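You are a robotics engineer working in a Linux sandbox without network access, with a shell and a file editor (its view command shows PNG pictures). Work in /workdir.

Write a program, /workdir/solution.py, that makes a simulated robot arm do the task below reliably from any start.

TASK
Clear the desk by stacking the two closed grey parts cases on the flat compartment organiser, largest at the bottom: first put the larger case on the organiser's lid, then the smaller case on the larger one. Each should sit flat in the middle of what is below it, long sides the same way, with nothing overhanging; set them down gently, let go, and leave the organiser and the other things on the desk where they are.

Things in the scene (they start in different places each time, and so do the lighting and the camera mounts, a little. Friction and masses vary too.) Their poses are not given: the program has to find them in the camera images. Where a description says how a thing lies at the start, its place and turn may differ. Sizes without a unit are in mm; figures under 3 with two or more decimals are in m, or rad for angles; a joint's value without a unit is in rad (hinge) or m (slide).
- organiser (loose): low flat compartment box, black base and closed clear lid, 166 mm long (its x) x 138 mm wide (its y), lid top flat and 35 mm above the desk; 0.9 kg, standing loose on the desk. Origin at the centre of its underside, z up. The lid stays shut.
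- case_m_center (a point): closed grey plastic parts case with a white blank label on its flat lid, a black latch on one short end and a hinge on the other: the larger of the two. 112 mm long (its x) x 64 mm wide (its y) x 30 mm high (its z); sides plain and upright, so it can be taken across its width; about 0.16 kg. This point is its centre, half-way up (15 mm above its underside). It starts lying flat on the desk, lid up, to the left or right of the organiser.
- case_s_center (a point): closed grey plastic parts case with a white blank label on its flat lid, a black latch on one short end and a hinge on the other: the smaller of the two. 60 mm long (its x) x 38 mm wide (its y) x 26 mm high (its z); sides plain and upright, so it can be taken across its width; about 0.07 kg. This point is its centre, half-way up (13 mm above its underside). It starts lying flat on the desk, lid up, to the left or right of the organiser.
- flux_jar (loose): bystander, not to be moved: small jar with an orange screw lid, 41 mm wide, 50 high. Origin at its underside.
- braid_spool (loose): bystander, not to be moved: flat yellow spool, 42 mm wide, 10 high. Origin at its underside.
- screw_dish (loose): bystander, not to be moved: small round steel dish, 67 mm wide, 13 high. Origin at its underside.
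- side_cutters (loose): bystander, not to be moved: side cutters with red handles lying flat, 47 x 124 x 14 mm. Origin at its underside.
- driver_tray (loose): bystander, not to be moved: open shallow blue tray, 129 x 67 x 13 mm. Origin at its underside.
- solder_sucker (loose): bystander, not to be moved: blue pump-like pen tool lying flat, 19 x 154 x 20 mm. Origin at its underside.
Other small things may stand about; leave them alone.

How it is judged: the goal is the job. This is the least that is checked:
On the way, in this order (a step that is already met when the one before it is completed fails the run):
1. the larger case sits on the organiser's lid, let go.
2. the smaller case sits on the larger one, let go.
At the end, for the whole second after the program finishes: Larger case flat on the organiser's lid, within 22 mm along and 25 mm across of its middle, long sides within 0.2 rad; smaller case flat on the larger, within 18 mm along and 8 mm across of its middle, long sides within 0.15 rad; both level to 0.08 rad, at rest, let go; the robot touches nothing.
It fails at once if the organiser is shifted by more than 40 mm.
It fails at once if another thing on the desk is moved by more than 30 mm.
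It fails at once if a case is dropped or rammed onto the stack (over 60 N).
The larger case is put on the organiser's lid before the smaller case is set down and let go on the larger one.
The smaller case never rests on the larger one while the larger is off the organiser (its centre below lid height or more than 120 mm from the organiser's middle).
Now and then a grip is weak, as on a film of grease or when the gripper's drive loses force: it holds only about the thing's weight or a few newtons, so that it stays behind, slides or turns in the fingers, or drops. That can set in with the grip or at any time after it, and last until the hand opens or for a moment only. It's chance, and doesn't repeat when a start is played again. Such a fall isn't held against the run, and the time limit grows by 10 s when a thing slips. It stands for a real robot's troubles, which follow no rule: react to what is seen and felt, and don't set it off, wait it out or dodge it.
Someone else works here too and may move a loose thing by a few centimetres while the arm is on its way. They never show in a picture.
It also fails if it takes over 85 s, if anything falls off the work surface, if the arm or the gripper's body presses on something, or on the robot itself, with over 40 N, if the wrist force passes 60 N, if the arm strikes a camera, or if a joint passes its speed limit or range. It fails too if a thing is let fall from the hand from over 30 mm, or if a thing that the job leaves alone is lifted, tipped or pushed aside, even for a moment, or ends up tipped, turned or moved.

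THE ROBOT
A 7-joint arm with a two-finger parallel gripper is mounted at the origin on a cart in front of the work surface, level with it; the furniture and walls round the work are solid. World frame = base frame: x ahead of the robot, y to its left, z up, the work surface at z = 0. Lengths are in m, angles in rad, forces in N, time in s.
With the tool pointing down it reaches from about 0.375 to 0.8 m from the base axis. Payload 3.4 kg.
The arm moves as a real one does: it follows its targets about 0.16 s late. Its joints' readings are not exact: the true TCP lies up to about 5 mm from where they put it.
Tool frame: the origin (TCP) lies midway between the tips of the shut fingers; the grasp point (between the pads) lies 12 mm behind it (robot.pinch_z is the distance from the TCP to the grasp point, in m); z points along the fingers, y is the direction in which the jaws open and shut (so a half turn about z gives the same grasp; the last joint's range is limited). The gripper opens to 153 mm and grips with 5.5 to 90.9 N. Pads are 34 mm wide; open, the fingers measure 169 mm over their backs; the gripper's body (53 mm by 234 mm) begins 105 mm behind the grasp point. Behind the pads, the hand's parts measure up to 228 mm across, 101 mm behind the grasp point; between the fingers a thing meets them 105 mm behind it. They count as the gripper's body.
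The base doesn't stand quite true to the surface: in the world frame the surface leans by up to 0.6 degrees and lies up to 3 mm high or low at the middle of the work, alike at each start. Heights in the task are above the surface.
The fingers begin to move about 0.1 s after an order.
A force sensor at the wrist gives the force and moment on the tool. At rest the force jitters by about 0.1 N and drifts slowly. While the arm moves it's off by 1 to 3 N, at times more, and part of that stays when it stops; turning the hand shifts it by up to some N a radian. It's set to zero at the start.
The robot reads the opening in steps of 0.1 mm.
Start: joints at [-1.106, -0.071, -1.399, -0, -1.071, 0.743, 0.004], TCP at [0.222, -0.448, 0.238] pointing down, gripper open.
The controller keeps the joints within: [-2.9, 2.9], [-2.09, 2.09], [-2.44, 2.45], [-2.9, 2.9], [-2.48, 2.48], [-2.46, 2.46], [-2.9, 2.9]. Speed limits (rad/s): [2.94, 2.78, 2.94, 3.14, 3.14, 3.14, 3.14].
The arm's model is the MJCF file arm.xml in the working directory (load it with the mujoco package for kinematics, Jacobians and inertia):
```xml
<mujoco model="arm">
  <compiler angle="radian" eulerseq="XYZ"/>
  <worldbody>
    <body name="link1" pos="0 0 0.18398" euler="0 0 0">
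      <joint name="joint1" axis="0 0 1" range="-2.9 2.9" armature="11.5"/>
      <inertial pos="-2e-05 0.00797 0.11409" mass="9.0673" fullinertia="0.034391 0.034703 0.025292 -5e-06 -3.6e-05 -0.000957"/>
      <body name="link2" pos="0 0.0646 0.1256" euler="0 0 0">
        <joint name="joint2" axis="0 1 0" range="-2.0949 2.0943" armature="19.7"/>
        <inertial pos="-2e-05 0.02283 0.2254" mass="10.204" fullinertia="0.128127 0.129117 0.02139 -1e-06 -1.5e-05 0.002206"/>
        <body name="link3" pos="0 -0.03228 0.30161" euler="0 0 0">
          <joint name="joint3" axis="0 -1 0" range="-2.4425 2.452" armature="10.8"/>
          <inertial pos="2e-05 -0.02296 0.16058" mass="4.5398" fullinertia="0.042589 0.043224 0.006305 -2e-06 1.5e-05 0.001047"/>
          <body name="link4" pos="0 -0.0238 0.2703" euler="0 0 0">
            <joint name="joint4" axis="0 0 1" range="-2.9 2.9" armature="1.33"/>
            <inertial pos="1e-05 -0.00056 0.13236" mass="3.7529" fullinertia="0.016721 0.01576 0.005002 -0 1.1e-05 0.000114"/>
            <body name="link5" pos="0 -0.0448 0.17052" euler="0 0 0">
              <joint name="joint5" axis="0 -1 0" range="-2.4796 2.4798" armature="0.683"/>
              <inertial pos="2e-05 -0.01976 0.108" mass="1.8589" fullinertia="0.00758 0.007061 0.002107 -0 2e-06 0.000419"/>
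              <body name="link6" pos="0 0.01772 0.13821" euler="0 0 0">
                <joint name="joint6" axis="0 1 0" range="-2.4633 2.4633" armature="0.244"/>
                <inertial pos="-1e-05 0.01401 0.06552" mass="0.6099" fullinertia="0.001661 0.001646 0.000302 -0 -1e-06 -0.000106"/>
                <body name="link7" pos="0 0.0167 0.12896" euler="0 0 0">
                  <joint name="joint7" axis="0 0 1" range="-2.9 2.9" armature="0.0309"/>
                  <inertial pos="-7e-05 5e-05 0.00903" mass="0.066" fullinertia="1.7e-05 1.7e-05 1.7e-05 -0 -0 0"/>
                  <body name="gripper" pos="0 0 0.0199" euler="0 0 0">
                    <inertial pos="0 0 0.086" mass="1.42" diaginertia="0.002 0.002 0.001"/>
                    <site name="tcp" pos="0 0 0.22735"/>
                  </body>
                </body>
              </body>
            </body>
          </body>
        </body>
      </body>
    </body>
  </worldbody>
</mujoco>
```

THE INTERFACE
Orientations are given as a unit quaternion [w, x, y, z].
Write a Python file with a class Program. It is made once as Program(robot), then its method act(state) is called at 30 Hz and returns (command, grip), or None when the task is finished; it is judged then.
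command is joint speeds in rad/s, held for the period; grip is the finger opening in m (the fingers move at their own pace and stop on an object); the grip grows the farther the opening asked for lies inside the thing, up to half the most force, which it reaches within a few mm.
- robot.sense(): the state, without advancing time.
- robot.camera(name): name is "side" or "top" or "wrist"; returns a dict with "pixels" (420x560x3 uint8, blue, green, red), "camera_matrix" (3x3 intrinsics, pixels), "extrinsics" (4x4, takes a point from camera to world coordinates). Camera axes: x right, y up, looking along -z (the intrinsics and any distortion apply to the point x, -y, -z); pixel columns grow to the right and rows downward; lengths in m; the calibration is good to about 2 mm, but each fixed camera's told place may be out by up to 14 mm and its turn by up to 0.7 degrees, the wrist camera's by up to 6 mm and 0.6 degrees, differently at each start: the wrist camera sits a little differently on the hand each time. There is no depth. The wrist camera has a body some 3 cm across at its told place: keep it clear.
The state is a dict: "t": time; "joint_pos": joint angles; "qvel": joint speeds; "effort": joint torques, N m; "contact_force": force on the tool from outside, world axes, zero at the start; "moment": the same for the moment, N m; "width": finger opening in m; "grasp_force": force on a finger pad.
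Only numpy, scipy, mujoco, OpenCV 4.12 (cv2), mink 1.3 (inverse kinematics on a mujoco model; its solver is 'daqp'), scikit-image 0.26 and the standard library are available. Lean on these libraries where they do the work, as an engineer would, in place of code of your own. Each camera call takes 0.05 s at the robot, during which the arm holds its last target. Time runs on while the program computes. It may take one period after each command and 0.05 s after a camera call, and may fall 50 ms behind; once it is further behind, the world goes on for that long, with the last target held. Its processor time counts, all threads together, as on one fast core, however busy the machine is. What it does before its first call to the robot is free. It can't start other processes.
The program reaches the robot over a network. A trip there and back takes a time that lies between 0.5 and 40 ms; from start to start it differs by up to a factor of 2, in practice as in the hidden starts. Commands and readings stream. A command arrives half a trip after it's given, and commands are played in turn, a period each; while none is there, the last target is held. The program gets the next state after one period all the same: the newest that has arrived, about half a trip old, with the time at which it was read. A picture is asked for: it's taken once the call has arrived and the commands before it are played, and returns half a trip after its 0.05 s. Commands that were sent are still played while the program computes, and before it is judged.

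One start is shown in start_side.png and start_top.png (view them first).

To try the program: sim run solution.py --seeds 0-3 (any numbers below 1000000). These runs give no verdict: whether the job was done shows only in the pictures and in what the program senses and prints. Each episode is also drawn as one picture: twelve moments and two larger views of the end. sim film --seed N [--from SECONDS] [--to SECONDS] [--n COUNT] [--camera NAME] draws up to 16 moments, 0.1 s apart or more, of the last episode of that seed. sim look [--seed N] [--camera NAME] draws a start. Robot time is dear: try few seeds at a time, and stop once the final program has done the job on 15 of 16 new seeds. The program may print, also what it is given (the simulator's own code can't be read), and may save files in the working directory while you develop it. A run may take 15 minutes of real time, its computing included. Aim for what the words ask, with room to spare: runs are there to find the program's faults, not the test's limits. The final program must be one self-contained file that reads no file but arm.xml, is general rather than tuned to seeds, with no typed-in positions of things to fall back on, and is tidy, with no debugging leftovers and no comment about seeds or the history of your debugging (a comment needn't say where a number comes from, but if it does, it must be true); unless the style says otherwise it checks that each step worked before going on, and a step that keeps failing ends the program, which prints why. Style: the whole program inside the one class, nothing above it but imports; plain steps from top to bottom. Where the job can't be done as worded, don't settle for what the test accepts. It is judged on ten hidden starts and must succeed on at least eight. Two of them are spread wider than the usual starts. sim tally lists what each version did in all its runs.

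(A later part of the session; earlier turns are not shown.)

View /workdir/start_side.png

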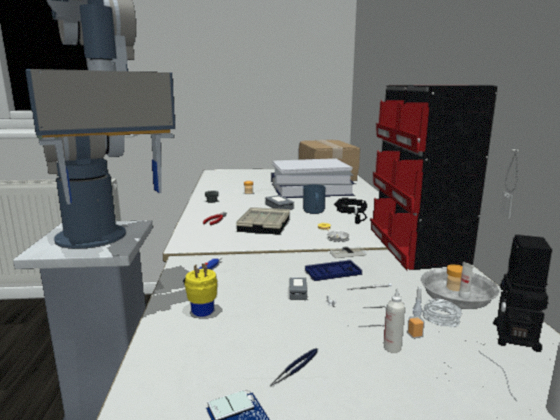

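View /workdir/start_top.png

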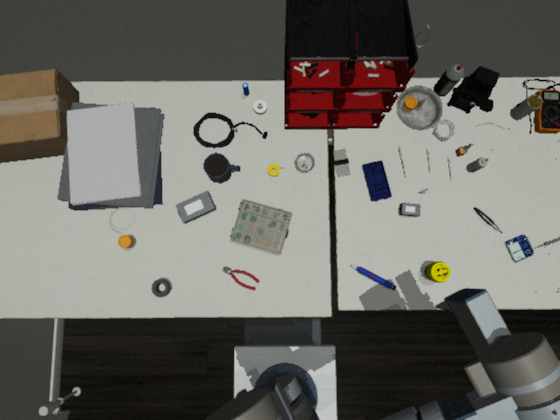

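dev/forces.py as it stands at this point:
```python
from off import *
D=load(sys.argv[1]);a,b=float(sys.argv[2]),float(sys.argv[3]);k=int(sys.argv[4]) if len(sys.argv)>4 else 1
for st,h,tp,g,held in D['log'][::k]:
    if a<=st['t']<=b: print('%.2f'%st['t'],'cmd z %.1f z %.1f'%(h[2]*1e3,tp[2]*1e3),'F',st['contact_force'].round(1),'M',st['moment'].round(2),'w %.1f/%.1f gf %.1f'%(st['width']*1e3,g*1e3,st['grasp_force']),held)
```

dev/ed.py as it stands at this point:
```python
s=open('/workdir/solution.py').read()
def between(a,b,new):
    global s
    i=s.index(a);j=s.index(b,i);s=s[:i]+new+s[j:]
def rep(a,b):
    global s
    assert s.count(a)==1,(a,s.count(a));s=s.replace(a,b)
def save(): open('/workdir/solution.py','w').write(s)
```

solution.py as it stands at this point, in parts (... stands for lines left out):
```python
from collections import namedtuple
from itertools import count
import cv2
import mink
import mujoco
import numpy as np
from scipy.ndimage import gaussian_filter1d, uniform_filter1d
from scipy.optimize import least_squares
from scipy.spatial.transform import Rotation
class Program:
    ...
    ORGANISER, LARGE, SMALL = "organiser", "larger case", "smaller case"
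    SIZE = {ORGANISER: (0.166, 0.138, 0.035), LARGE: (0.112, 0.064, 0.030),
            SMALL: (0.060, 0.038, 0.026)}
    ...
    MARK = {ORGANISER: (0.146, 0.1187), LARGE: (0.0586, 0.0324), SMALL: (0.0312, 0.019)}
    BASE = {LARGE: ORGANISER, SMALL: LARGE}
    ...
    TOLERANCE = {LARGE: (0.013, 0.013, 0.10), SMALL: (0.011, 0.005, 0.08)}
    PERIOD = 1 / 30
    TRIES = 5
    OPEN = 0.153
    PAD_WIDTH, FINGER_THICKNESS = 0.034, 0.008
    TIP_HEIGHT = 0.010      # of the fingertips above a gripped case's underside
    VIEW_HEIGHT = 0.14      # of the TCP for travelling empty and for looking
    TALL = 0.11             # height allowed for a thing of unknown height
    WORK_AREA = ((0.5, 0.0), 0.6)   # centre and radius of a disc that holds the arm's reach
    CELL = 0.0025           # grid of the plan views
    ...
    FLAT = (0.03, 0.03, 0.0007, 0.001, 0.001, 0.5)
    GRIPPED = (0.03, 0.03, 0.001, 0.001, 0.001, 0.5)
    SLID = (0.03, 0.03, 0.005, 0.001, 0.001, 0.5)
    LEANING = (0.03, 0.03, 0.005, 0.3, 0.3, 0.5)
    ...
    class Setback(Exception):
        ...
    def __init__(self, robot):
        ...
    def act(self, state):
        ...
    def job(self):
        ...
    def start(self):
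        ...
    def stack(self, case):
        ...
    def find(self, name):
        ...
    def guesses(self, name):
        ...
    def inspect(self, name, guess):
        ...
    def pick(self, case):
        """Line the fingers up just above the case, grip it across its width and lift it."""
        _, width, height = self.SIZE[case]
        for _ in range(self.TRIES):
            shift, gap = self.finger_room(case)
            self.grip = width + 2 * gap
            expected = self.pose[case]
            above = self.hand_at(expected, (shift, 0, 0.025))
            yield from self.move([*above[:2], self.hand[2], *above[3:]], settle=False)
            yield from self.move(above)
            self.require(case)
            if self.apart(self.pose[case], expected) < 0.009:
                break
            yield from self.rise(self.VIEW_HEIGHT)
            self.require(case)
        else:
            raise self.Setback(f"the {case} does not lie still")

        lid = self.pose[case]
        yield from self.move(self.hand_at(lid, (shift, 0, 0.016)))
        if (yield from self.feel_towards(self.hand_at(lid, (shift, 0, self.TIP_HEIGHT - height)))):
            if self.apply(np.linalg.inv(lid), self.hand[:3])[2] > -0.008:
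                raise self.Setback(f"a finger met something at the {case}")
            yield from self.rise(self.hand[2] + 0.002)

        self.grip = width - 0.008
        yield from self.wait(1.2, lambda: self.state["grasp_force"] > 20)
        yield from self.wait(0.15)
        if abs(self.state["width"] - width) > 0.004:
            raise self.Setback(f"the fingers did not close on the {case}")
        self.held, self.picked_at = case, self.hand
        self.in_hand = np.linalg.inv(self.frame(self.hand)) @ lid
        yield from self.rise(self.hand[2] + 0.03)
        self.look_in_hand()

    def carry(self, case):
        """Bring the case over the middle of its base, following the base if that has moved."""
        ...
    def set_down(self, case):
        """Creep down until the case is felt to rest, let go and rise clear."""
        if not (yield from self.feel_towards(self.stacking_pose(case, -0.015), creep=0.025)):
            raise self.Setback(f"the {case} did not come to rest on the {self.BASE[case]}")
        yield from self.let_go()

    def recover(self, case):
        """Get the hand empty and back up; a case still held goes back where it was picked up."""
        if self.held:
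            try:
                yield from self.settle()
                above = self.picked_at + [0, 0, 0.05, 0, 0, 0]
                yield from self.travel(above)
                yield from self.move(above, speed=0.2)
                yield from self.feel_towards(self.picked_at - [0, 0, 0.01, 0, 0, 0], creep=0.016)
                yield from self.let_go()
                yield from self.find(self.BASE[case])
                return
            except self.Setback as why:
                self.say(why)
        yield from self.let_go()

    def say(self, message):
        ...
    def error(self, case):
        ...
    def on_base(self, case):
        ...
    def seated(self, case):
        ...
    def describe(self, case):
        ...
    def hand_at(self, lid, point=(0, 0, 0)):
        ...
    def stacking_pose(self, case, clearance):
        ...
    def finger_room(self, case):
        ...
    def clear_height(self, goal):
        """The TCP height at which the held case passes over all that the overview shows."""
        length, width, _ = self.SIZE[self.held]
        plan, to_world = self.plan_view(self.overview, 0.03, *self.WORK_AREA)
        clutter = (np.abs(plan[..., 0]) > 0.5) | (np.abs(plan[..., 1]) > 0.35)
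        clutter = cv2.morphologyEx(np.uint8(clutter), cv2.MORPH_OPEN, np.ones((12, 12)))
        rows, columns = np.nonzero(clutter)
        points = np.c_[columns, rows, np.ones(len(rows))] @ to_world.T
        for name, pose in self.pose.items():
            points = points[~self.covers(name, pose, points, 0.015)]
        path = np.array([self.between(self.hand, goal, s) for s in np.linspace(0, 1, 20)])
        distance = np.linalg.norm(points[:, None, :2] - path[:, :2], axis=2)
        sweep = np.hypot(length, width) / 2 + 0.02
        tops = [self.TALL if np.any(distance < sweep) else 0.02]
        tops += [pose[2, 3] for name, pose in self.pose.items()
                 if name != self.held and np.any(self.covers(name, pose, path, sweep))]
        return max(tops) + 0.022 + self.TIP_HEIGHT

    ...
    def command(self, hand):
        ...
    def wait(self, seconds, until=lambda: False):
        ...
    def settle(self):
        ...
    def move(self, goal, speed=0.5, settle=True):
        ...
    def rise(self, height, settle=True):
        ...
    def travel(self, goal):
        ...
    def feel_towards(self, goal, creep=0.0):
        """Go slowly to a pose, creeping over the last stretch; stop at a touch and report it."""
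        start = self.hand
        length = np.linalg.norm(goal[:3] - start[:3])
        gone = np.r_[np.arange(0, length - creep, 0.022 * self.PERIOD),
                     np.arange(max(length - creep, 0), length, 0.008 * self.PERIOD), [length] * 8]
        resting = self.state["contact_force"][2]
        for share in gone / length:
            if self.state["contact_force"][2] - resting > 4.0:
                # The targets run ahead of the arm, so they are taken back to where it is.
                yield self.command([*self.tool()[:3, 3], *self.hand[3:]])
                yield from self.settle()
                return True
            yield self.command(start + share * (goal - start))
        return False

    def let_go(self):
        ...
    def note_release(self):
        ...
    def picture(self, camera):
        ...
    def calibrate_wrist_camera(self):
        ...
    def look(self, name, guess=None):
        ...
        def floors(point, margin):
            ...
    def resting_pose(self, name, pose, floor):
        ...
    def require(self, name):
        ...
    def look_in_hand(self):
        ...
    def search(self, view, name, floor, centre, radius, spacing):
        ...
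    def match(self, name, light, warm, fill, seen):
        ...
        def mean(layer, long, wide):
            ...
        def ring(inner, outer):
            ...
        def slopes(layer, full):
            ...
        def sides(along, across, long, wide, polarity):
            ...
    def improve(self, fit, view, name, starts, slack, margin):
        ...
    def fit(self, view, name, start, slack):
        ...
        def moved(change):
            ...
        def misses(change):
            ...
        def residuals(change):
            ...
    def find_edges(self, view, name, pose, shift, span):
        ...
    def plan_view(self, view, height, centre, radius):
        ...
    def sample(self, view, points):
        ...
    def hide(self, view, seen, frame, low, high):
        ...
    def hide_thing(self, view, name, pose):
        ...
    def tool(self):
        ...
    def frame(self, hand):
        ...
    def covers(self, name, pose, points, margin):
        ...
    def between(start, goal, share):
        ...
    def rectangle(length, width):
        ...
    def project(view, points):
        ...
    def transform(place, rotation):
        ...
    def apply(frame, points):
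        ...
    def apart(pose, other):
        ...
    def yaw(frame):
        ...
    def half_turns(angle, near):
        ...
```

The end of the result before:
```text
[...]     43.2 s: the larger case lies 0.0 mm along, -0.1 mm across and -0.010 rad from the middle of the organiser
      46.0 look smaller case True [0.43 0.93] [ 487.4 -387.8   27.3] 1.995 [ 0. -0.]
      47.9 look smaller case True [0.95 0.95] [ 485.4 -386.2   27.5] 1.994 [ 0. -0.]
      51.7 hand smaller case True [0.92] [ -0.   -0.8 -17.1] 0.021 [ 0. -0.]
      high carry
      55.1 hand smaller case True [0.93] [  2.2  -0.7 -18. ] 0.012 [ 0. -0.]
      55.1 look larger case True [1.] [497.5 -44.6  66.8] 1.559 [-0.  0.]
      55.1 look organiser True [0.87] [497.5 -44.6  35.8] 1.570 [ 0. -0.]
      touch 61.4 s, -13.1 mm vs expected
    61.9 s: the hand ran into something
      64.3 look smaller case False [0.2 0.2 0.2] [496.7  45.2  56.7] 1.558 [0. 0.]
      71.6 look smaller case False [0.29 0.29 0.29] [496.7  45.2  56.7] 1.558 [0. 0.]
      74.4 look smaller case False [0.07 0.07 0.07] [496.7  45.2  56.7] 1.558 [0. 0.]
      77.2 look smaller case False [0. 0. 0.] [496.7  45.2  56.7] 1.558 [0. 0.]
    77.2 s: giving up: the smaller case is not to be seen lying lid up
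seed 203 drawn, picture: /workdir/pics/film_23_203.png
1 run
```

```bash
cd /workdir; python dev/forces.py data/r1799220827781373169.pkl 61 62.6; sim film --seed 203 --from 60.9 --to 64.2 --n 12 --camera wrist
```

```text
61.00 cmd z 37.7 z 40.2 F [-5.2  2.  19.7] M [-0.26  1.11 -0.13] w 37.8/30.0 gf 45.4 smaller case
61.03 cmd z 37.4 z 39.9 F [-5.4  2.4 19.8] M [-0.14  1.08 -0.13] w 37.8/30.0 gf 45.4 smaller case
61.07 cmd z 37.1 z 39.7 F [-4.9  2.8 19.6] M [-0.07  1.04 -0.13] w 37.8/30.0 gf 45.4 smaller case
61.10 cmd z 36.9 z 39.5 F [-4.7  2.8 18.9] M [-0.04  1.04 -0.13] w 37.8/30.0 gf 45.5 smaller case
61.13 cmd z 36.8 z 39.2 F [-4.4  2.7 19.1] M [-0.06  1.02 -0.12] w 37.8/30.0 gf 45.4 smaller case
61.17 cmd z 36.8 z 38.9 F [-4.3  3.  19.1] M [-0.07  0.95 -0.11] w 37.8/30.0 gf 45.4 smaller case
61.20 cmd z 38.8 z 38.8 F [-6.4  2.8 27.3] M [-0.19  1.38 -0.15] w 37.8/30.0 gf 50.0 smaller case
61.23 cmd z 38.8 z 38.6 F [-8.2  3.1 30.1] M [-0.1   1.69 -0.16] w 37.8/30.0 gf 54.3 smaller case
61.27 cmd z 38.8 z 38.7 F [-7.9  3.4 29.8] M [-0.05  1.63 -0.15] w 37.8/30.0 gf 54.4 smaller case
61.30 cmd z 38.8 z 38.7 F [-7.8  3.1 29.3] M [-0.11  1.61 -0.16] w 37.8/30.0 gf 54.2 smaller case
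61.33 cmd z 38.8 z 38.7 F [-7.1  1.6 25.5] M [-0.38  1.52 -0.16] w 37.8/30.0 gf 52.7 smaller case
61.37 cmd z 38.8 z 38.7 F [-5.3  1.5 21.6] M [-0.42  1.11 -0.13] w 37.8/51.8 gf 50.7 None
61.40 cmd z 38.8 z 38.7 F [-4.3  1.4 19.7] M [-0.41  0.91 -0.11] w 37.8/51.8 gf 49.6 None
61.43 cmd z 38.8 z 38.7 F [-3.7  1.2 18.9] M [-0.43  0.78 -0.11] w 37.8/51.8 gf 49.1 None
61.47 cmd z 38.8 z 38.8 F [-3.5  1.1 18.8] M [-0.42  0.75 -0.11] w 37.8/51.8 gf 49.0 None
61.50 cmd z 38.8 z 38.6 F [-15.4   3.3  25.6] M [ 0.4   2.81 -0.07] w 40.2/51.8 gf 12.6 None
61.53 cmd z 38.8 z 38.6 F [-23.    5.7  44.6] M [ 0.82  4.2  -0.1 ] w 45.0/51.8 gf 22.2 None
61.57 cmd z 38.8 z 38.7 F [-21.4   3.3  38.9] M [ 0.3   4.01 -0.15] w 48.3/51.8 gf 19.2 None
61.60 cmd z 38.8 z 38.8 F [-20.8   2.4  35.1] M [ 0.17  4.07 -0.15] w 49.9/51.8 gf 17.3 None
61.63 cmd z 38.8 z 38.9 F [-22.1   2.3  35.9] M [ 0.13  4.6  -0.19] w 50.7/51.8 gf 17.9 None
61.67 cmd z 38.8 z 38.9 F [-22.6   2.9  37.2] M [ 0.27  4.65 -0.17] w 51.1/51.8 gf 18.5 None
61.70 cmd z 38.8 z 38.9 F [-23.    3.2  37.8] M [ 0.33  4.69 -0.17] w 51.3/51.8 gf 18.9 None
61.73 cmd z 38.8 z 38.9 F [-22.9   3.3  38. ] M [ 0.36  4.7  -0.16] w 51.4/51.8 gf 19.0 None
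61.77 cmd z 39.3 z 38.9 F [-23.1   3.5  38.2] M [ 0.37  4.72 -0.17] w 51.4/51.8 gf 19.1 None
61.80 cmd z 40.4 z 38.8 F [-23.1   3.4  38.3] M [ 0.38  4.72 -0.16] w 51.4/51.8 gf 19.1 None
61.83 cmd z 42.3 z 38.9 F [-22.8   3.6  38.2] M [ 0.4   4.66 -0.17] w 51.4/51.8 gf 19.0 None
61.87 cmd z 45.0 z 38.8 F [-21.7   3.5  36. ] M [ 0.42  4.4  -0.16] w 51.4/51.8 gf 17.9 None
61.90 cmd z 48.3 z 38.9 F [-18.4   3.6  28.6] M [ 0.51  3.82 -0.12] w 51.6/51.8 gf 14.3 None
61.93 cmd z 48.3 z 39.1 F [-15.6   3.4  17. ] M [ 0.58  3.24 -0.08] w 51.6/51.8 gf 8.4 None
61.97 cmd z 48.3 z 39.4 F [-1.6 -0.4 -0.3] M [-0.01  0.08 -0.  ] w 51.6/51.8 gf 0.0 None
62.00 cmd z 48.3 z 40.2 F [ 1.4 -0.1  0. ] M [ 0.   -0.19 -0.  ] w 51.8/51.8 gf 0.0 None
62.03 cmd z 48.3 z 41.5 F [-0.4  0.5  0.8] M [ 0.   -0.02 -0.01] w 51.8/51.8 gf 0.0 None
62.07 cmd z 48.3 z 43.0 F [-0.6  0.7  0.8] M [-0.    0.02 -0.  ] w 51.8/51.8 gf 0.0 None
62.10 cmd z 48.3 z 44.4 F [-1.1  0.2  0.7] M [ 0.01  0.   -0.01] w 51.8/51.8 gf 0.0 None
62.13 cmd z 48.3 z 45.9 F [-0.2 -0.3  0.6] M [ 0.01 -0.02  0.  ] w 51.8/51.8 gf 0.0 None
62.17 cmd z 48.3 z 47.0 F [-0.2  0.6  1. ] M [ 0.01 -0.03 -0.01] w 51.8/51.8 gf 0.0 None
62.20 cmd z 48.3 z 47.8 F [0.1 0.6 0.6] M [ 0.01 -0.03 -0.01] w 51.8/51.8 gf 0.0 None
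62.23 cmd z 48.3 z 48.2 F [-0.1  0.3  0.3] M [ 0.   -0.04  0.  ] w 51.8/51.8 gf 0.0 None
62.27 cmd z 48.3 z 48.3 F [-0.   0.2  0.1] M [ 0.01 -0.02 -0.01] w 51.8/51.8 gf 0.0 None
62.30 cmd z 48.3 z 48.3 F [-0.1 -0.  -0.4] M [-0.   -0.   -0.01] w 51.8/51.8 gf 0.0 None
62.33 cmd z 48.4 z 48.3 F [-0.4 -0.1 -0.3] M [ 0.   -0.   -0.01] w 51.8/51.8 gf 0.0 None
62.37 cmd z 48.9 z 48.3 F [-0.3 -0.  -0.2] M [-0.   -0.01 -0.  ] w 51.8/51.8 gf 0.0 None
62.40 cmd z 50.0 z 48.2 F [-0.2  0.3  0. ] M [-0.   -0.01 -0.01] w 51.8/51.8 gf 0.0 None
62.43 cmd z 51.9 z 48.3 F [-0.1  0.4  0. ] M [ 0.01 -0.02 -0.01] w 51.8/51.8 gf 0.0 None
62.47 cmd z 54.6 z 48.3 F [ 0.2  0.6 -0.2] M [ 0.01 -0.03  0.  ] w 51.8/51.8 gf 0.0 None
62.50 cmd z 57.9 z 48.4 F [-0.1  0.6 -0.6] M [ 0.01 -0.02 -0.01] w 51.8/51.8 gf 0.0 None
62.53 cmd z 61.9 z 48.6 F [-0.2  0.6 -0.5] M [ 0.01 -0.03 -0.  ] w 51.8/51.8 gf 0.0 None
62.57 cmd z 66.1 z 49.4 F [ 0.3  0.4 -0. ] M [ 0.01 -0.   -0.01] w 51.8/51.8 gf 0.0 None
62.60 cmd z 70.6 z 50.7 F [-0.4  0.2 -0.6] M [ 0.01  0.01 -0.01] w 51.8/51.8 gf 0.0 None
picture: /workdir/pics/part_1_203.png
```

```bash
cd /workdir; python - <<'E'
import sys; sys.path.insert(0,'dev')
from ed import *
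rep('resting = self.state["contact_force"][2]\n','resting = min(self.state["contact_force"][2], 5.0)\n')
rep("(np.abs(plan[..., 0]) > 0.5)","(plan[..., 0] < -1.0)")
rep('''        yield from self.rise(self.hand[2] + 0.03)
        self.look_in_hand()
''','''        yield from self.rise(self.hand[2] + 0.03)
        if self.state["grasp_force"] < 10:
            raise self.Setback(f"the grip on the {case} is too weak to carry it")
        self.look_in_hand()
''')
rep('''                above = self.picked_at + [0, 0, 0.05, 0, 0, 0]
                yield from self.travel(above)
                yield from self.move(above, speed=0.2)
''','''                if np.linalg.norm(self.hand[:2] - self.picked_at[:2]) > 0.005:
                    above = self.picked_at + [0, 0, 0.05, 0, 0, 0]
                    yield from self.travel(above)
                    yield from self.move(above, speed=0.2)
''')
rep('''                yield from self.let_go()
                yield from self.find(self.BASE[case])
                return
            except''','''                yield from self.let_go()
                yield from self.find(self.BASE[case])
                return
            except''')
save()
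E
cat solution.py; awk 'length>100' solution.py; python -m pyflakes solution.py
```

```text
from collections import namedtuple
from itertools import count

import cv2
import mink
import mujoco
import numpy as np
from scipy.ndimage import gaussian_filter1d, uniform_filter1d
from scipy.optimize import least_squares
from scipy.spatial.transform import Rotation


class Program:
    """Stacks the larger case on the organiser, then the smaller case on the larger.

    The top camera says roughly where things are; the wrist camera measures each one just
    before it is used. A thing's pose is the 4x4 frame of the middle of its lid (x along, z up).
    A hand pose is [x, y, z, yaw, pitch, roll] of the TCP, pointing down at zero pitch and roll.
    Steps that take time are generators which yield one joint-speed command per period.
    """

    ORGANISER, LARGE, SMALL = "organiser", "larger case", "smaller case"
    SIZE = {ORGANISER: (0.166, 0.138, 0.035), LARGE: (0.112, 0.064, 0.030),
            SMALL: (0.060, 0.038, 0.026)}
    # Length and width of the rectangular mark on each lid, measured in wrist pictures: the
    # organiser's bright raised rib and the cases' labels.
    MARK = {ORGANISER: (0.146, 0.1187), LARGE: (0.0586, 0.0324), SMALL: (0.0312, 0.019)}
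    BASE = {LARGE: ORGANISER, SMALL: LARGE}
    # Error along, across and in yaw beyond which a case is placed again.
    TOLERANCE = {LARGE: (0.013, 0.013, 0.10), SMALL: (0.011, 0.005, 0.08)}

    PERIOD = 1 / 30
    TRIES = 5
    OPEN = 0.153
    PAD_WIDTH, FINGER_THICKNESS = 0.034, 0.008
    TIP_HEIGHT = 0.010      # of the fingertips above a gripped case's underside
    VIEW_HEIGHT = 0.14      # of the TCP for travelling empty and for looking
    TALL = 0.11             # height allowed for a thing of unknown height
    WORK_AREA = ((0.5, 0.0), 0.6)   # centre and radius of a disc that holds the arm's reach
    CELL = 0.0025           # grid of the plan views
    # How far a fit may stray from its start: shifts along x, y, z and turns about them.
    FLAT = (0.03, 0.03, 0.0007, 0.001, 0.001, 0.5)
    GRIPPED = (0.03, 0.03, 0.001, 0.001, 0.001, 0.5)
    SLID = (0.03, 0.03, 0.005, 0.001, 0.001, 0.5)
    LEANING = (0.03, 0.03, 0.005, 0.3, 0.3, 0.5)

    # The weight of evidence, the share of the edges in sight that was found, and the pose.
    Fit = namedtuple("Fit", "evidence share pose", defaults=(-np.inf, 0.0, None))

    class Setback(Exception):
        """A step did not work."""

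    def __init__(self, robot):
        cv2.setNumThreads(1)
        self.robot = robot
        model = mujoco.MjModel.from_xml_path("arm.xml")
        self.planned = mink.Configuration(model)
        self.measured = mink.Configuration(model)
        self.reach = mink.FrameTask("tcp", "site", position_cost=1.0, orientation_cost=0.3)
        self.posture = mink.PostureTask(model, cost=1e-3 * np.array([1, 1, 1, 10, 1, 3, 0.01]))
        self.limits = [mink.ConfigurationLimit(model),
                       mink.VelocityLimit(model, {f"joint{i}": 2.2 for i in range(1, 8)})]
        self.grip = self.OPEN
        self.held = None
        self.released = None
        self.last_pick_time = 72.0      # leaves time to finish one more pick and place
        self.pose = {}
        self.camera_error = np.zeros(3)
        self.steps = self.job()

    def act(self, state):
        self.state = state
        self.measured.update(state["joint_pos"])
        try:
            return next(self.steps), self.grip
        except StopIteration:
            return None
        except self.Setback as why:
            self.say(f"giving up: {why}")
            return None

    # ---------------------------------------------------------------- the job

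    def job(self):
        self.start()
        yield from self.find(self.ORGANISER)
        self.calibrate_wrist_camera()
        self.require(self.ORGANISER)
        yield from self.stack(self.LARGE)
        yield from self.stack(self.SMALL)
        self.look(self.ORGANISER)
        if not self.seated(self.LARGE):
            raise self.Setback(self.describe(self.LARGE))
        self.say("both cases are stacked")

    def start(self):
        """Note the start pose and take the overview while the arm is out of the way."""
        self.planned.update(self.state["joint_pos"])
        self.posture.set_target(self.planned.q)
        tool = self.tool()
        self.home = self.hand = np.r_[tool[:3, 3], self.yaw(tool) % (2 * np.pi), 0.0, 0.0]
        self.mount = np.linalg.inv(tool) @ self.robot.camera("wrist")["extrinsics"]
        self.overview = self.picture("top")

    def stack(self, case):
        """Put a case on its base, until it is seen to sit well there."""
        base = self.BASE[case]
        for tries in count():
            if base in self.BASE and not self.seated(base) and not self.on_base(case):
                yield from self.stack(base)
            yield from self.find(case)
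            if self.on_base(case):
                self.look(base)
                self.say(self.describe(case))
                if self.seated(case):
                    return
            if tries == self.TRIES or self.state["t"] > self.last_pick_time:
                raise self.Setback(f"the {case} is not in place, with no tries or no time left")
            try:
                yield from self.pick(case)
                yield from self.carry(case)
                yield from self.set_down(case)
            except self.Setback as why:
                self.say(why)
                yield from self.recover(case)

    def find(self, name):
        """Hover over a thing and measure it: where it was last seen, else by a new overview."""
        for guess in [self.pose[name]] if name in self.pose else self.guesses(name):
            if (yield from self.inspect(name, guess)):
                return
        yield from self.move(self.home)
        self.overview = self.picture("top")
        for guess in self.guesses(name):
            if (yield from self.inspect(name, guess)):
                return
        raise self.Setback(f"the {name} is not to be seen lying lid up")

    def guesses(self, name):
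        return self.search(self.overview, name, 0.0, *self.WORK_AREA, spacing=0.06)[:3]

    def inspect(self, name, guess):
        """Hover over a guessed pose and say whether the thing is there."""
        self.grip = self.OPEN
        height = max(self.VIEW_HEIGHT, guess[2, 3] + 0.07)
        yaw = self.hand_at(guess)[3]
        # Standing off along the tool's x keeps the hand's body from hiding the far end.
        place = guess[:2, 3] + 0.025 * np.array([np.cos(yaw), np.sin(yaw)])
        yield from self.move([*place, height, yaw, 0.0, 0.0])
        yield from self.wait(1.0, lambda: self.state["width"] > self.OPEN - 0.002)
        return self.look(name, guess)

    def pick(self, case):
        """Line the fingers up just above the case, grip it across its width and lift it."""
        _, width, height = self.SIZE[case]
        for _ in range(self.TRIES):
            shift, gap = self.finger_room(case)
            self.grip = width + 2 * gap
            expected = self.pose[case]
            above = self.hand_at(expected, (shift, 0, 0.025))
            yield from self.move([*above[:2], self.hand[2], *above[3:]], settle=False)
            yield from self.move(above)
            self.require(case)
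            if self.apart(self.pose[case], expected) < 0.009:
                break
            yield from self.rise(self.VIEW_HEIGHT)
            self.require(case)
        else:
            raise self.Setback(f"the {case} does not lie still")

        lid = self.pose[case]
        yield from self.move(self.hand_at(lid, (shift, 0, 0.016)))
        if (yield from self.feel_towards(self.hand_at(lid, (shift, 0, self.TIP_HEIGHT - height)))):
            if self.apply(np.linalg.inv(lid), self.hand[:3])[2] > -0.008:
                raise self.Setback(f"a finger met something at the {case}")
            yield from self.rise(self.hand[2] + 0.002)

        self.grip = width - 0.008
        yield from self.wait(1.2, lambda: self.state["grasp_force"] > 20)
        yield from self.wait(0.15)
        if abs(self.state["width"] - width) > 0.004:
            raise self.Setback(f"the fingers did not close on the {case}")
        self.held, self.picked_at = case, self.hand
        self.in_hand = np.linalg.inv(self.frame(self.hand)) @ lid
        yield from self.rise(self.hand[2] + 0.03)
        if self.state["grasp_force"] < 10:
            raise self.Setback(f"the grip on the {case} is too weak to carry it")
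        self.look_in_hand()

    def carry(self, case):
        """Bring the case over the middle of its base, following the base if that has moved."""
        base = self.BASE[case]
        for _ in range(self.TRIES):
            expected = self.pose[base]
            # Standing off along the tool's x lets the camera see the base past the held case.
            lookout = self.stacking_pose(case, 0.025)
            lookout[:2] += 0.035 * self.frame(lookout)[:2, 0]
            yield from self.travel(lookout)
            self.look_in_hand()
            self.require(base)
            if self.apart(self.pose[base], expected) < 0.01:
                break
        else:
            raise self.Setback(f"the {base} does not lie still")
        if base in self.BASE and self.look(self.BASE[base]) and not self.seated(base):
            raise self.Setback(self.describe(base))
        above = self.stacking_pose(case, 0.022)
        yield from self.move([*above[:2], self.hand[2], *above[3:]], settle=False)
        yield from self.move(above, speed=0.2)

    def set_down(self, case):
        """Creep down until the case is felt to rest, let go and rise clear."""
        if not (yield from self.feel_towards(self.stacking_pose(case, -0.015), creep=0.025)):
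            raise self.Setback(f"the {case} did not come to rest on the {self.BASE[case]}")
        yield from self.let_go()

    def recover(self, case):
        """Get the hand empty and back up; a case still held goes back where it was picked up."""
        if self.held:
            try:
                yield from self.settle()
                if np.linalg.norm(self.hand[:2] - self.picked_at[:2]) > 0.005:
                    above = self.picked_at + [0, 0, 0.05, 0, 0, 0]
                    yield from self.travel(above)
                    yield from self.move(above, speed=0.2)
                yield from self.feel_towards(self.picked_at - [0, 0, 0.01, 0, 0, 0], creep=0.016)
                yield from self.let_go()
                yield from self.find(self.BASE[case])
                return
            except self.Setback as why:
                self.say(why)
        yield from self.let_go()

    def say(self, message):
        print(f"{self.state['t']:.1f} s: {message}")

    def error(self, case):
        """How far a case is from flat in the middle of its base: along, across, turn, up, tilt."""
        offset = np.linalg.inv(self.pose[self.BASE[case]]) @ self.pose[case]
        return (*offset[:2, 3], self.half_turns(self.yaw(offset), 0.0),
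                offset[2, 3] - self.SIZE[case][2], np.linalg.norm(offset[:2, 2]))

    def on_base(self, case):
        base = self.BASE[case]
        return case in self.pose and self.covers(base, self.pose[base], self.pose[case][:3, 3], 0.0)

    def seated(self, case):
        return np.all(np.abs(self.error(case)) < (*self.TOLERANCE[case], 0.012, 0.08))

    def describe(self, case):
        along, across, turn, _, _ = self.error(case)
        return (f"the {case} lies {along * 1000:.1f} mm along, {across * 1000:.1f} mm across "
                f"and {turn:.3f} rad from the middle of the {self.BASE[case]}")

    # ---------------------------------------------------------------- planning

    def hand_at(self, lid, point=(0, 0, 0)):
        """The hand pose at a point in a lid's frame, square to the lid and along it.

        Of the two ways round, it takes the one that leaves the last joint nearer mid-range.
        """
        neutral = np.arctan2(lid[1, 3], lid[0, 3]) + np.pi
        neutral += np.clip(self.hand[3] - neutral, -0.4, 0.4)
        yaw, pitch, roll = Rotation.from_matrix(lid[:3, :3]).as_euler("ZYX")
        turned = self.half_turns(yaw, neutral)
        sign = np.round(np.cos(turned - yaw))
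        return np.r_[self.apply(lid, point), turned, sign * pitch, sign * roll]

    def stacking_pose(self, case, clearance):
        """The hand pose that holds the case flat at a clearance above the middle of its base."""
        over = self.hand_at(self.pose[self.BASE[case]], (0, 0, self.SIZE[case][2] + clearance))
        way = np.sign(self.in_hand[0, 0])
        tool = self.frame(over) @ np.diag([way, -way, -1, 1]) @ np.linalg.inv(self.in_hand)
        yaw, pitch, roll = Rotation.from_matrix(tool[:3, :3] * [1, -1, -1]).as_euler("ZYX")
        return np.r_[tool[:3, 3], self.half_turns(yaw, over[3]), pitch, roll]

    def finger_room(self, case):
        """Choose the grip's shift along the case and the gap each side that avoid neighbours."""
        length, width, height = self.SIZE[case]
        view = self.picture("wrist")
        lid = self.pose[case]
        options = []
        for gap in (0.010, 0.007, 0.004):
            for shift in np.array([0, 0.5, -0.5, 1, -1]) * (length - self.PAD_WIDTH) / 3:
                along, out, side = np.meshgrid(
                    shift + np.linspace(-1, 1, 11) * (self.PAD_WIDTH / 2 + 0.003),
                    np.linspace(0.004, gap + self.FINGER_THICKNESS + 0.003, 8), [-1, 1])
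                points = self.apply(lid, np.stack(
                    [along, side * (width / 2 + out), np.full_like(out, -height / 2)], -1))
                light, warm, seen = self.sample(view, points)
                blocked = (seen > 0.5) & ((light < -1.3) | (np.abs(warm) > 0.35))
                for other, pose in self.pose.items():
                    if other != case and pose[2, 3] > lid[2, 3] - height / 2:
                        blocked |= self.covers(other, pose, points, 0.002)
                options.append((blocked.mean() + 0.4 * abs(shift) - 1.5 * gap, shift, gap))
        return min(options)[1:]

    def clear_height(self, goal):
        """The TCP height at which the held case passes over all that the overview shows."""
        length, width, _ = self.SIZE[self.held]
        plan, to_world = self.plan_view(self.overview, 0.03, *self.WORK_AREA)
        clutter = (plan[..., 0] < -1.0) | (np.abs(plan[..., 1]) > 0.35)
        clutter = cv2.morphologyEx(np.uint8(clutter), cv2.MORPH_OPEN, np.ones((12, 12)))
        rows, columns = np.nonzero(clutter)
        points = np.c_[columns, rows, np.ones(len(rows))] @ to_world.T
        for name, pose in self.pose.items():
            points = points[~self.covers(name, pose, points, 0.015)]
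        path = np.array([self.between(self.hand, goal, s) for s in np.linspace(0, 1, 20)])
        distance = np.linalg.norm(points[:, None, :2] - path[:, :2], axis=2)
        sweep = np.hypot(length, width) / 2 + 0.02
        tops = [self.TALL if np.any(distance < sweep) else 0.02]
< truncated lines 312-480 >
..., 3] - self.SIZE[name][2] - max(floors(start[:3, 3], 0.0))) < 0.001]
        best = self.improve(best, view, name, resting, self.FLAT, margin=8)
        if best.share < 0.75 and name == self.released and not self.held:
            tilts = [(0.5, 0, 0), (-0.5, 0, 0), (0, 0.35, 0), (0, -0.35, 0)]
            leaning = [start @ self.transform((0, 0, 0.01), Rotation.from_rotvec(tilt))
                       for starts in candidates for start in starts[:2] for tilt in tilts]
            tilted = self.improve(best, view, name, leaning, self.LEANING, margin=30)
            if tilted is not best and 0.75 < tilted.pose[2, 2] < 0.995:
                best = tilted
        if best.share > 0.6:
            self.pose[name] = best.pose
        return best.share > 0.6

    def resting_pose(self, name, pose, floor):
        """The pose of a thing laid flat on a floor, keeping its place and turn."""
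        return self.transform((*pose[:2, 3], floor + self.SIZE[name][2]),
                              Rotation.from_euler("z", self.yaw(pose)))

    def require(self, name):
        if not self.look(name):
            raise self.Setback(f"the {name} is not where it was expected")

    def look_in_hand(self):
        """Measure how the held case lies between the fingers."""
        view = self.picture("wrist")
        start = view["tool"] @ self.in_hand
        best = self.fit(view, self.held, start, self.GRIPPED)
        if best.share < 0.7:
            slid = [start @ self.transform((x, 0, z), Rotation.identity())
                    for x in (-0.012, 0, 0.012) for z in (0, -0.01)]
            best = self.improve(best, view, self.held, slid, self.SLID, margin=25)
        if best.share < 0.4:
            raise self.Setback(f"the {self.held} is not in the hand as it was gripped")
        self.in_hand = np.linalg.inv(view["tool"]) @ best.pose

    def search(self, view, name, floor, centre, radius, spacing):
        """Likely poses of a thing lying flat on a floor within reach, best first, some way apart."""
        length, width, height = self.SIZE[name]
        plan, to_world = self.plan_view(view, floor + height, centre, radius + 0.6 * length)
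        light, warm, seen = cv2.split(plan)
        seen = np.float32(seen > 0.99)
        if name == self.ORGANISER:
            # Its compartments leave fine detail that a median filter removes; shadows do not.
            smooth = cv2.GaussianBlur(light, (0, 0), 0.6)
            fill = np.clip(np.abs(smooth - cv2.medianBlur(smooth, 5)) / 0.01 - 0.3, 0, 1)
            fill = cv2.morphologyEx(fill, cv2.MORPH_CLOSE, np.ones((3, 3))) * (light > -1.5)
            fill = 2 * fill - 0.8
        else:
            # The grey plastic is slightly bluer than the desk, in light and in shade.
            fill = np.float32(np.interp(-warm, [0.01, 0.05, 0.2, 0.35], [0, 1, 1, 0]))
        layers = cv2.merge([light, warm, fill * seen, cv2.erode(seen, np.ones((3, 3)))])

        size = len(plan)
        cells = np.dstack([*np.meshgrid(np.arange(size), np.arange(size)), np.ones((size, size))])
        places = cells @ to_world.T
        reach = np.hypot(places[..., 0], places[..., 1])
        allowed = np.uint8((reach > 0.3) & (reach < 0.82) & (places[..., 0] > 0.2)
                           & (np.linalg.norm(places[..., :2] - centre, axis=2) < radius))
        found = []
        for yaw in np.arange(0, np.pi, np.pi / 36):
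            turn = cv2.getRotationMatrix2D((size // 2, size // 2), np.degrees(yaw), 1)
            score = self.match(name, *cv2.split(cv2.warpAffine(layers, turn, (size, size))))
            score[cv2.warpAffine(allowed, turn, (size, size)) == 0] = -1
            for _ in range(3):
                _, best, _, cell = cv2.minMaxLoc(score)
                cv2.circle(score, cell, round(spacing / self.CELL), -1, -1)
                place = to_world @ [*cv2.invertAffineTransform(turn) @ [*cell, 1], 1]
                found.append((best, yaw, *place[:3]))
        poses = []
        for best, yaw, *place in sorted(found, reverse=True):
            if best > 0.1 and all(np.linalg.norm(p[:3, 3] - place) > spacing for p in poses):
                poses.append(self.transform(place, Rotation.from_euler("z", yaw)))
        return poses

    def match(self, name, light, warm, fill, seen):
        """Score each cell of a plan view as the middle of the thing, lying along the rows."""
        length, width, _ = self.SIZE[name]

        def mean(layer, long, wide):
            return cv2.blur(layer, tuple(int(d / self.CELL / 2) * 2 + 1 for d in (long, wide)))

        def ring(inner, outer):
            share = np.prod(inner) / np.prod(outer)
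            return (mean(fill, *outer) - share * mean(fill, *inner)) / (1 - share)

        def slopes(layer, full):
            return [np.clip(cv2.Sobel(layer, -1, *axis) / (4 * full), -1, 1) * seen
                    for axis in ((1, 0), (0, 1))]

        def sides(along, across, long, wide, polarity):
            along, across = mean(along, 0, 0.9 * wide), mean(across, 0.9 * long, 0)
            dx, dy = round(long / 2 / self.CELL), round(wide / 2 / self.CELL)
            return np.array([np.roll(along, dx, 1), polarity * np.roll(along, -dx, 1),
                             np.roll(across, dy, 0), polarity * np.roll(across, -dy, 0)])

        if name == self.ORGANISER:
            along, across = np.abs(slopes(light, 0.2))
            outline = (sides(along - across, across - along, length, width, 1)
                       + sides(*slopes(warm, 0.1), length, width, -1))
            outside = ring((length + 0.008, width + 0.008), (length + 0.03, width + 0.03))
            return mean(fill, length, width) - 0.25 * outside + 0.5 * outline.mean(axis=0)
        label = self.MARK[name]
        edges = sides(*slopes(light, 0.25), *label, -1)
        outside = ring((length, width), (length + 0.02, width + 0.02))
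        rim = ring(label, (length, width)) - 0.5 * outside - 0.5 * mean(fill, *label)
        return 0.5 * rim + 0.25 * edges.mean(axis=0) + 0.25 * edges.min(axis=0)

    def improve(self, fit, view, name, starts, slack, margin):
        """The best fit from the start poses if it is good and clearly beats a given fit."""
        best = max((self.fit(view, name, start, slack) for start in starts),
                   key=lambda other: other.evidence, default=fit)
        return best if best.share > 0.7 and best.evidence > fit.evidence + margin else fit

    def fit(self, view, name, start, slack):
        """Fit a thing's edges to a picture, from a start pose.

        A label sits a few millimetres towards one end, so the mark's shift is a seventh unknown.
        """
        def moved(change):
            return start @ self.transform(change[:3], Rotation.from_rotvec(change[3:6]))

        def misses(change):
            shifted = points + np.outer(is_mark, [change[6], 0, 0])
            pixels = self.project(view, self.apply(moved(change), shifted))
            return np.sum((pixels - edges) * normals, axis=1) * millimetres

        def residuals(change):
            robust = np.arctan(misses(change) / scale) * scale
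            return np.r_[np.sqrt(weights) * robust, change / (*slack, 0.0012)]

        millimetres = 1000 * np.linalg.norm(view["eye"] - start[:3, 3]) / view["focal"]
        change = np.zeros(7)
        for span, scale in ((0.007, 3.0), (0.005, 1.5), (0.003, 1.0)):
            points, is_mark, normals, edges, total = self.find_edges(
                view, name, moved(change), change[6], span)
            if len(points) < 12:
                return self.Fit()
            weights = 1.0 + is_mark
            change = least_squares(residuals, change, method="lm", x_scale="jac", xtol=1e-3,
                                   ftol=1e-3, max_nfev=50).x
        found = np.sum(weights / (1 + (misses(change) / 1.7) ** 4))
        return self.Fit(found - 1.5 * (total - found), found / max(total, 45), moved(change))

    def find_edges(self, view, name, pose, shift, span):
        """Look for a thing's edges within a span either side of where a pose puts them.

        Returns the model points whose edge was found, which of them are marks, the edges' normals
        and places in the picture, and the number of points in sight, marks counting double.
        """
        length, width, height = self.SIZE[name]
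        marks = self.rectangle(*self.MARK[name])
        if name == self.ORGANISER:
            points, normals = self.rectangle(length + 0.001, width)
        else:
            points, normals = self.rectangle(length - 0.001, width - 0.001)
            # Where a wall faces the camera, the case's outline is that wall's foot.
            eye = self.apply(np.linalg.inv(pose), view["eye"])
            points[np.sum((eye - points) * normals, axis=1) > 0, 2] = -height
        is_mark = np.arange(len(points) + len(marks[0])) >= len(points)
        points, normals = np.r_[points, marks[0]], np.r_[normals, marks[1]]
        shifted = points + np.outer(is_mark, [shift, 0, 0])

        # Profiles across the edges, in steps of a quarter of a millimetre.
        offsets = np.arange(-span - 0.006, span + 0.0061, 0.00025)
        tangents = np.cross([0, 0, 1], normals)
        probes = (shifted[:, None, None] + offsets[:, None, None] * normals[:, None, None]
                  + np.linspace(-0.002, 0.002, 5)[:, None] * tangents[:, None, None])
        light, warm, seen = self.sample(view, self.apply(pose, probes)).mean(axis=-1)
        lighter = gaussian_filter1d(light, 2.5, order=1) * 10
        warmer = gaussian_filter1d(warm, 4, order=1) * 12
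        plain = 1 / (1 + (uniform_filter1d(np.abs(lighter), 12) / 0.1) ** 2)
        plain_inside, plain_outside = np.roll(plain, 16, axis=1), np.roll(plain, -16, axis=1)
        if name == self.ORGANISER:
            rim = (np.tanh(-warmer / 0.1) + np.tanh(np.abs(lighter) / 0.3)) * plain_outside
            mark = (light - np.maximum(np.roll(light, 6, axis=1), np.roll(light, -6, axis=1))) / 0.1
        else:
            rim = np.tanh(warmer / 0.08) + np.tanh(np.abs(lighter) / 0.4)
            rim *= np.where(points[:, 2:] < 0, 1.0, 0.25 + 0.75 * plain_inside)
            mark = -lighter / 0.4 * plain_inside * plain_outside
        strength = np.where(is_mark[:, None], mark, rim) * (seen > 0.99) * (np.abs(offsets) <= span)
        sighted = seen[:, np.abs(offsets) < 0.004].min(axis=1) > 0.99
        found = sighted & (strength.max(axis=1) > 0.3)

        edges = shifted + offsets[strength.argmax(axis=1), None] * normals
        pixels = self.project(view, self.apply(pose, edges))
        runs = self.project(view, self.apply(pose, edges + 0.001 * tangents)) - pixels
        across = runs[:, ::-1] * [1, -1] / np.linalg.norm(runs, axis=1, keepdims=True)
        total = np.sum(1.0 + is_mark[sighted])
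        return points[found], is_mark[found], across[found], pixels[found], total

    def plan_view(self, view, height, centre, radius):
        """A picture's layers on a level square grid, and the map from its cells to the world."""
        half = int(radius / self.CELL)
        corner = np.array(centre) - half * self.CELL
        to_world = np.array([[self.CELL, 0, corner[0]], [0, self.CELL, corner[1]],
                             [0, 0, height], [0, 0, 1]])
        layers = view["layers"]
        pixels_per_cell = view["focal"] * self.CELL / (view["eye"][2] - height)
        if pixels_per_cell > 1:
            layers = cv2.GaussianBlur(layers, (0, 0), 0.4 * pixels_per_cell)
        plan = cv2.warpPerspective(layers, view["matrix"] @ to_world, (2 * half + 1,) * 2,
                                   flags=cv2.INTER_CUBIC | cv2.WARP_INVERSE_MAP)
        return plan, to_world

    def sample(self, view, points):
        """The layers of a picture at world points."""
        pixels = np.float32(self.project(view, points)).reshape(len(points), -1, 2)
        values = cv2.remap(view["layers"], pixels, None, cv2.INTER_LINEAR)
        return np.moveaxis(values.reshape(*points.shape[:-1], 3), -1, 0)

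    def hide(self, view, seen, frame, low, high):
        """Mark what lies behind a box, given by two corners in a frame, as out of sight."""
        corners = np.stack(np.meshgrid(*zip(low, high)), -1).reshape(-1, 3)
        pixels = self.project(view, self.apply(frame, corners))
        cv2.fillConvexPoly(seen, cv2.convexHull(np.int32(np.round(pixels))), 0)

    def hide_thing(self, view, name, pose):
        length, width, height = self.SIZE[name]
        seen = view["layers"][..., 2].copy()
        half = np.array([length / 2 + 0.003, width / 2 + 0.001])
        self.hide(view, seen, pose, (*-half, -height), (*half, 0))
        view["layers"][..., 2] = seen

    # ---------------------------------------------------------------- geometry

    def tool(self):
        return self.measured.get_transform_frame_to_world("tcp", "site").as_matrix()

    def frame(self, hand):
        return self.transform(hand[:3], Rotation.from_euler("ZYX", [*hand[3:5], hand[5] + np.pi]))

    def covers(self, name, pose, points, margin):
        """Whether points lie over a thing's footprint, widened by a margin."""
        local = (points[..., :2] - pose[:2, 3]) @ pose[:2, :2]
        return np.all(np.abs(local) < np.array(self.SIZE[name][:2]) / 2 + margin, axis=-1)

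    @staticmethod
    def between(start, goal, share):
        """A hand pose part of the way along an arc round the arm's base."""
        hand = start + share * (goal - start)
        first, last = complex(*start[:2]), complex(*goal[:2])
        place = first * (last / first) ** share
        hand[:2] = place.real, place.imag
        return hand

    @staticmethod
    def rectangle(length, width):
        """Points spread along a rectangle's sides, and their outward normals."""
        normals = np.repeat([[1.0, 0, 0], [-1, 0, 0], [0, 1, 0], [0, -1, 0]], 14, axis=0)
        spread = np.tile(np.linspace(-0.82, 0.82, 14), 4)[:, None] * np.cross([0, 0, 1], normals)
        return (normals + spread) * [length / 2, width / 2, 0], normals

    @staticmethod
    def project(view, points):
        pixels = points @ view["matrix"][:, :3].T + view["matrix"][:, 3]
        return pixels[..., :2] / pixels[..., 2:]

    @staticmethod
    def transform(place, rotation):
        frame = np.eye(4)
        frame[:3, :3], frame[:3, 3] = rotation.as_matrix(), place
        return frame

    @staticmethod
    def apply(frame, points):
        return np.asarray(points) @ frame[:3, :3].T + frame[:3, 3]

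    @staticmethod
    def apart(pose, other):
        return np.linalg.norm(pose[:2, 3] - other[:2, 3])

    @staticmethod
    def yaw(frame):
        return np.arctan2(frame[1, 0], frame[0, 0])

    @staticmethod
    def half_turns(angle, near):
        """The angle, give or take half turns, that is nearest to another."""
        return angle + np.pi * np.round((near - angle) / np.pi)
        """Likely poses of a thing lying flat on a floor within reach, best first, some way apart."""
```

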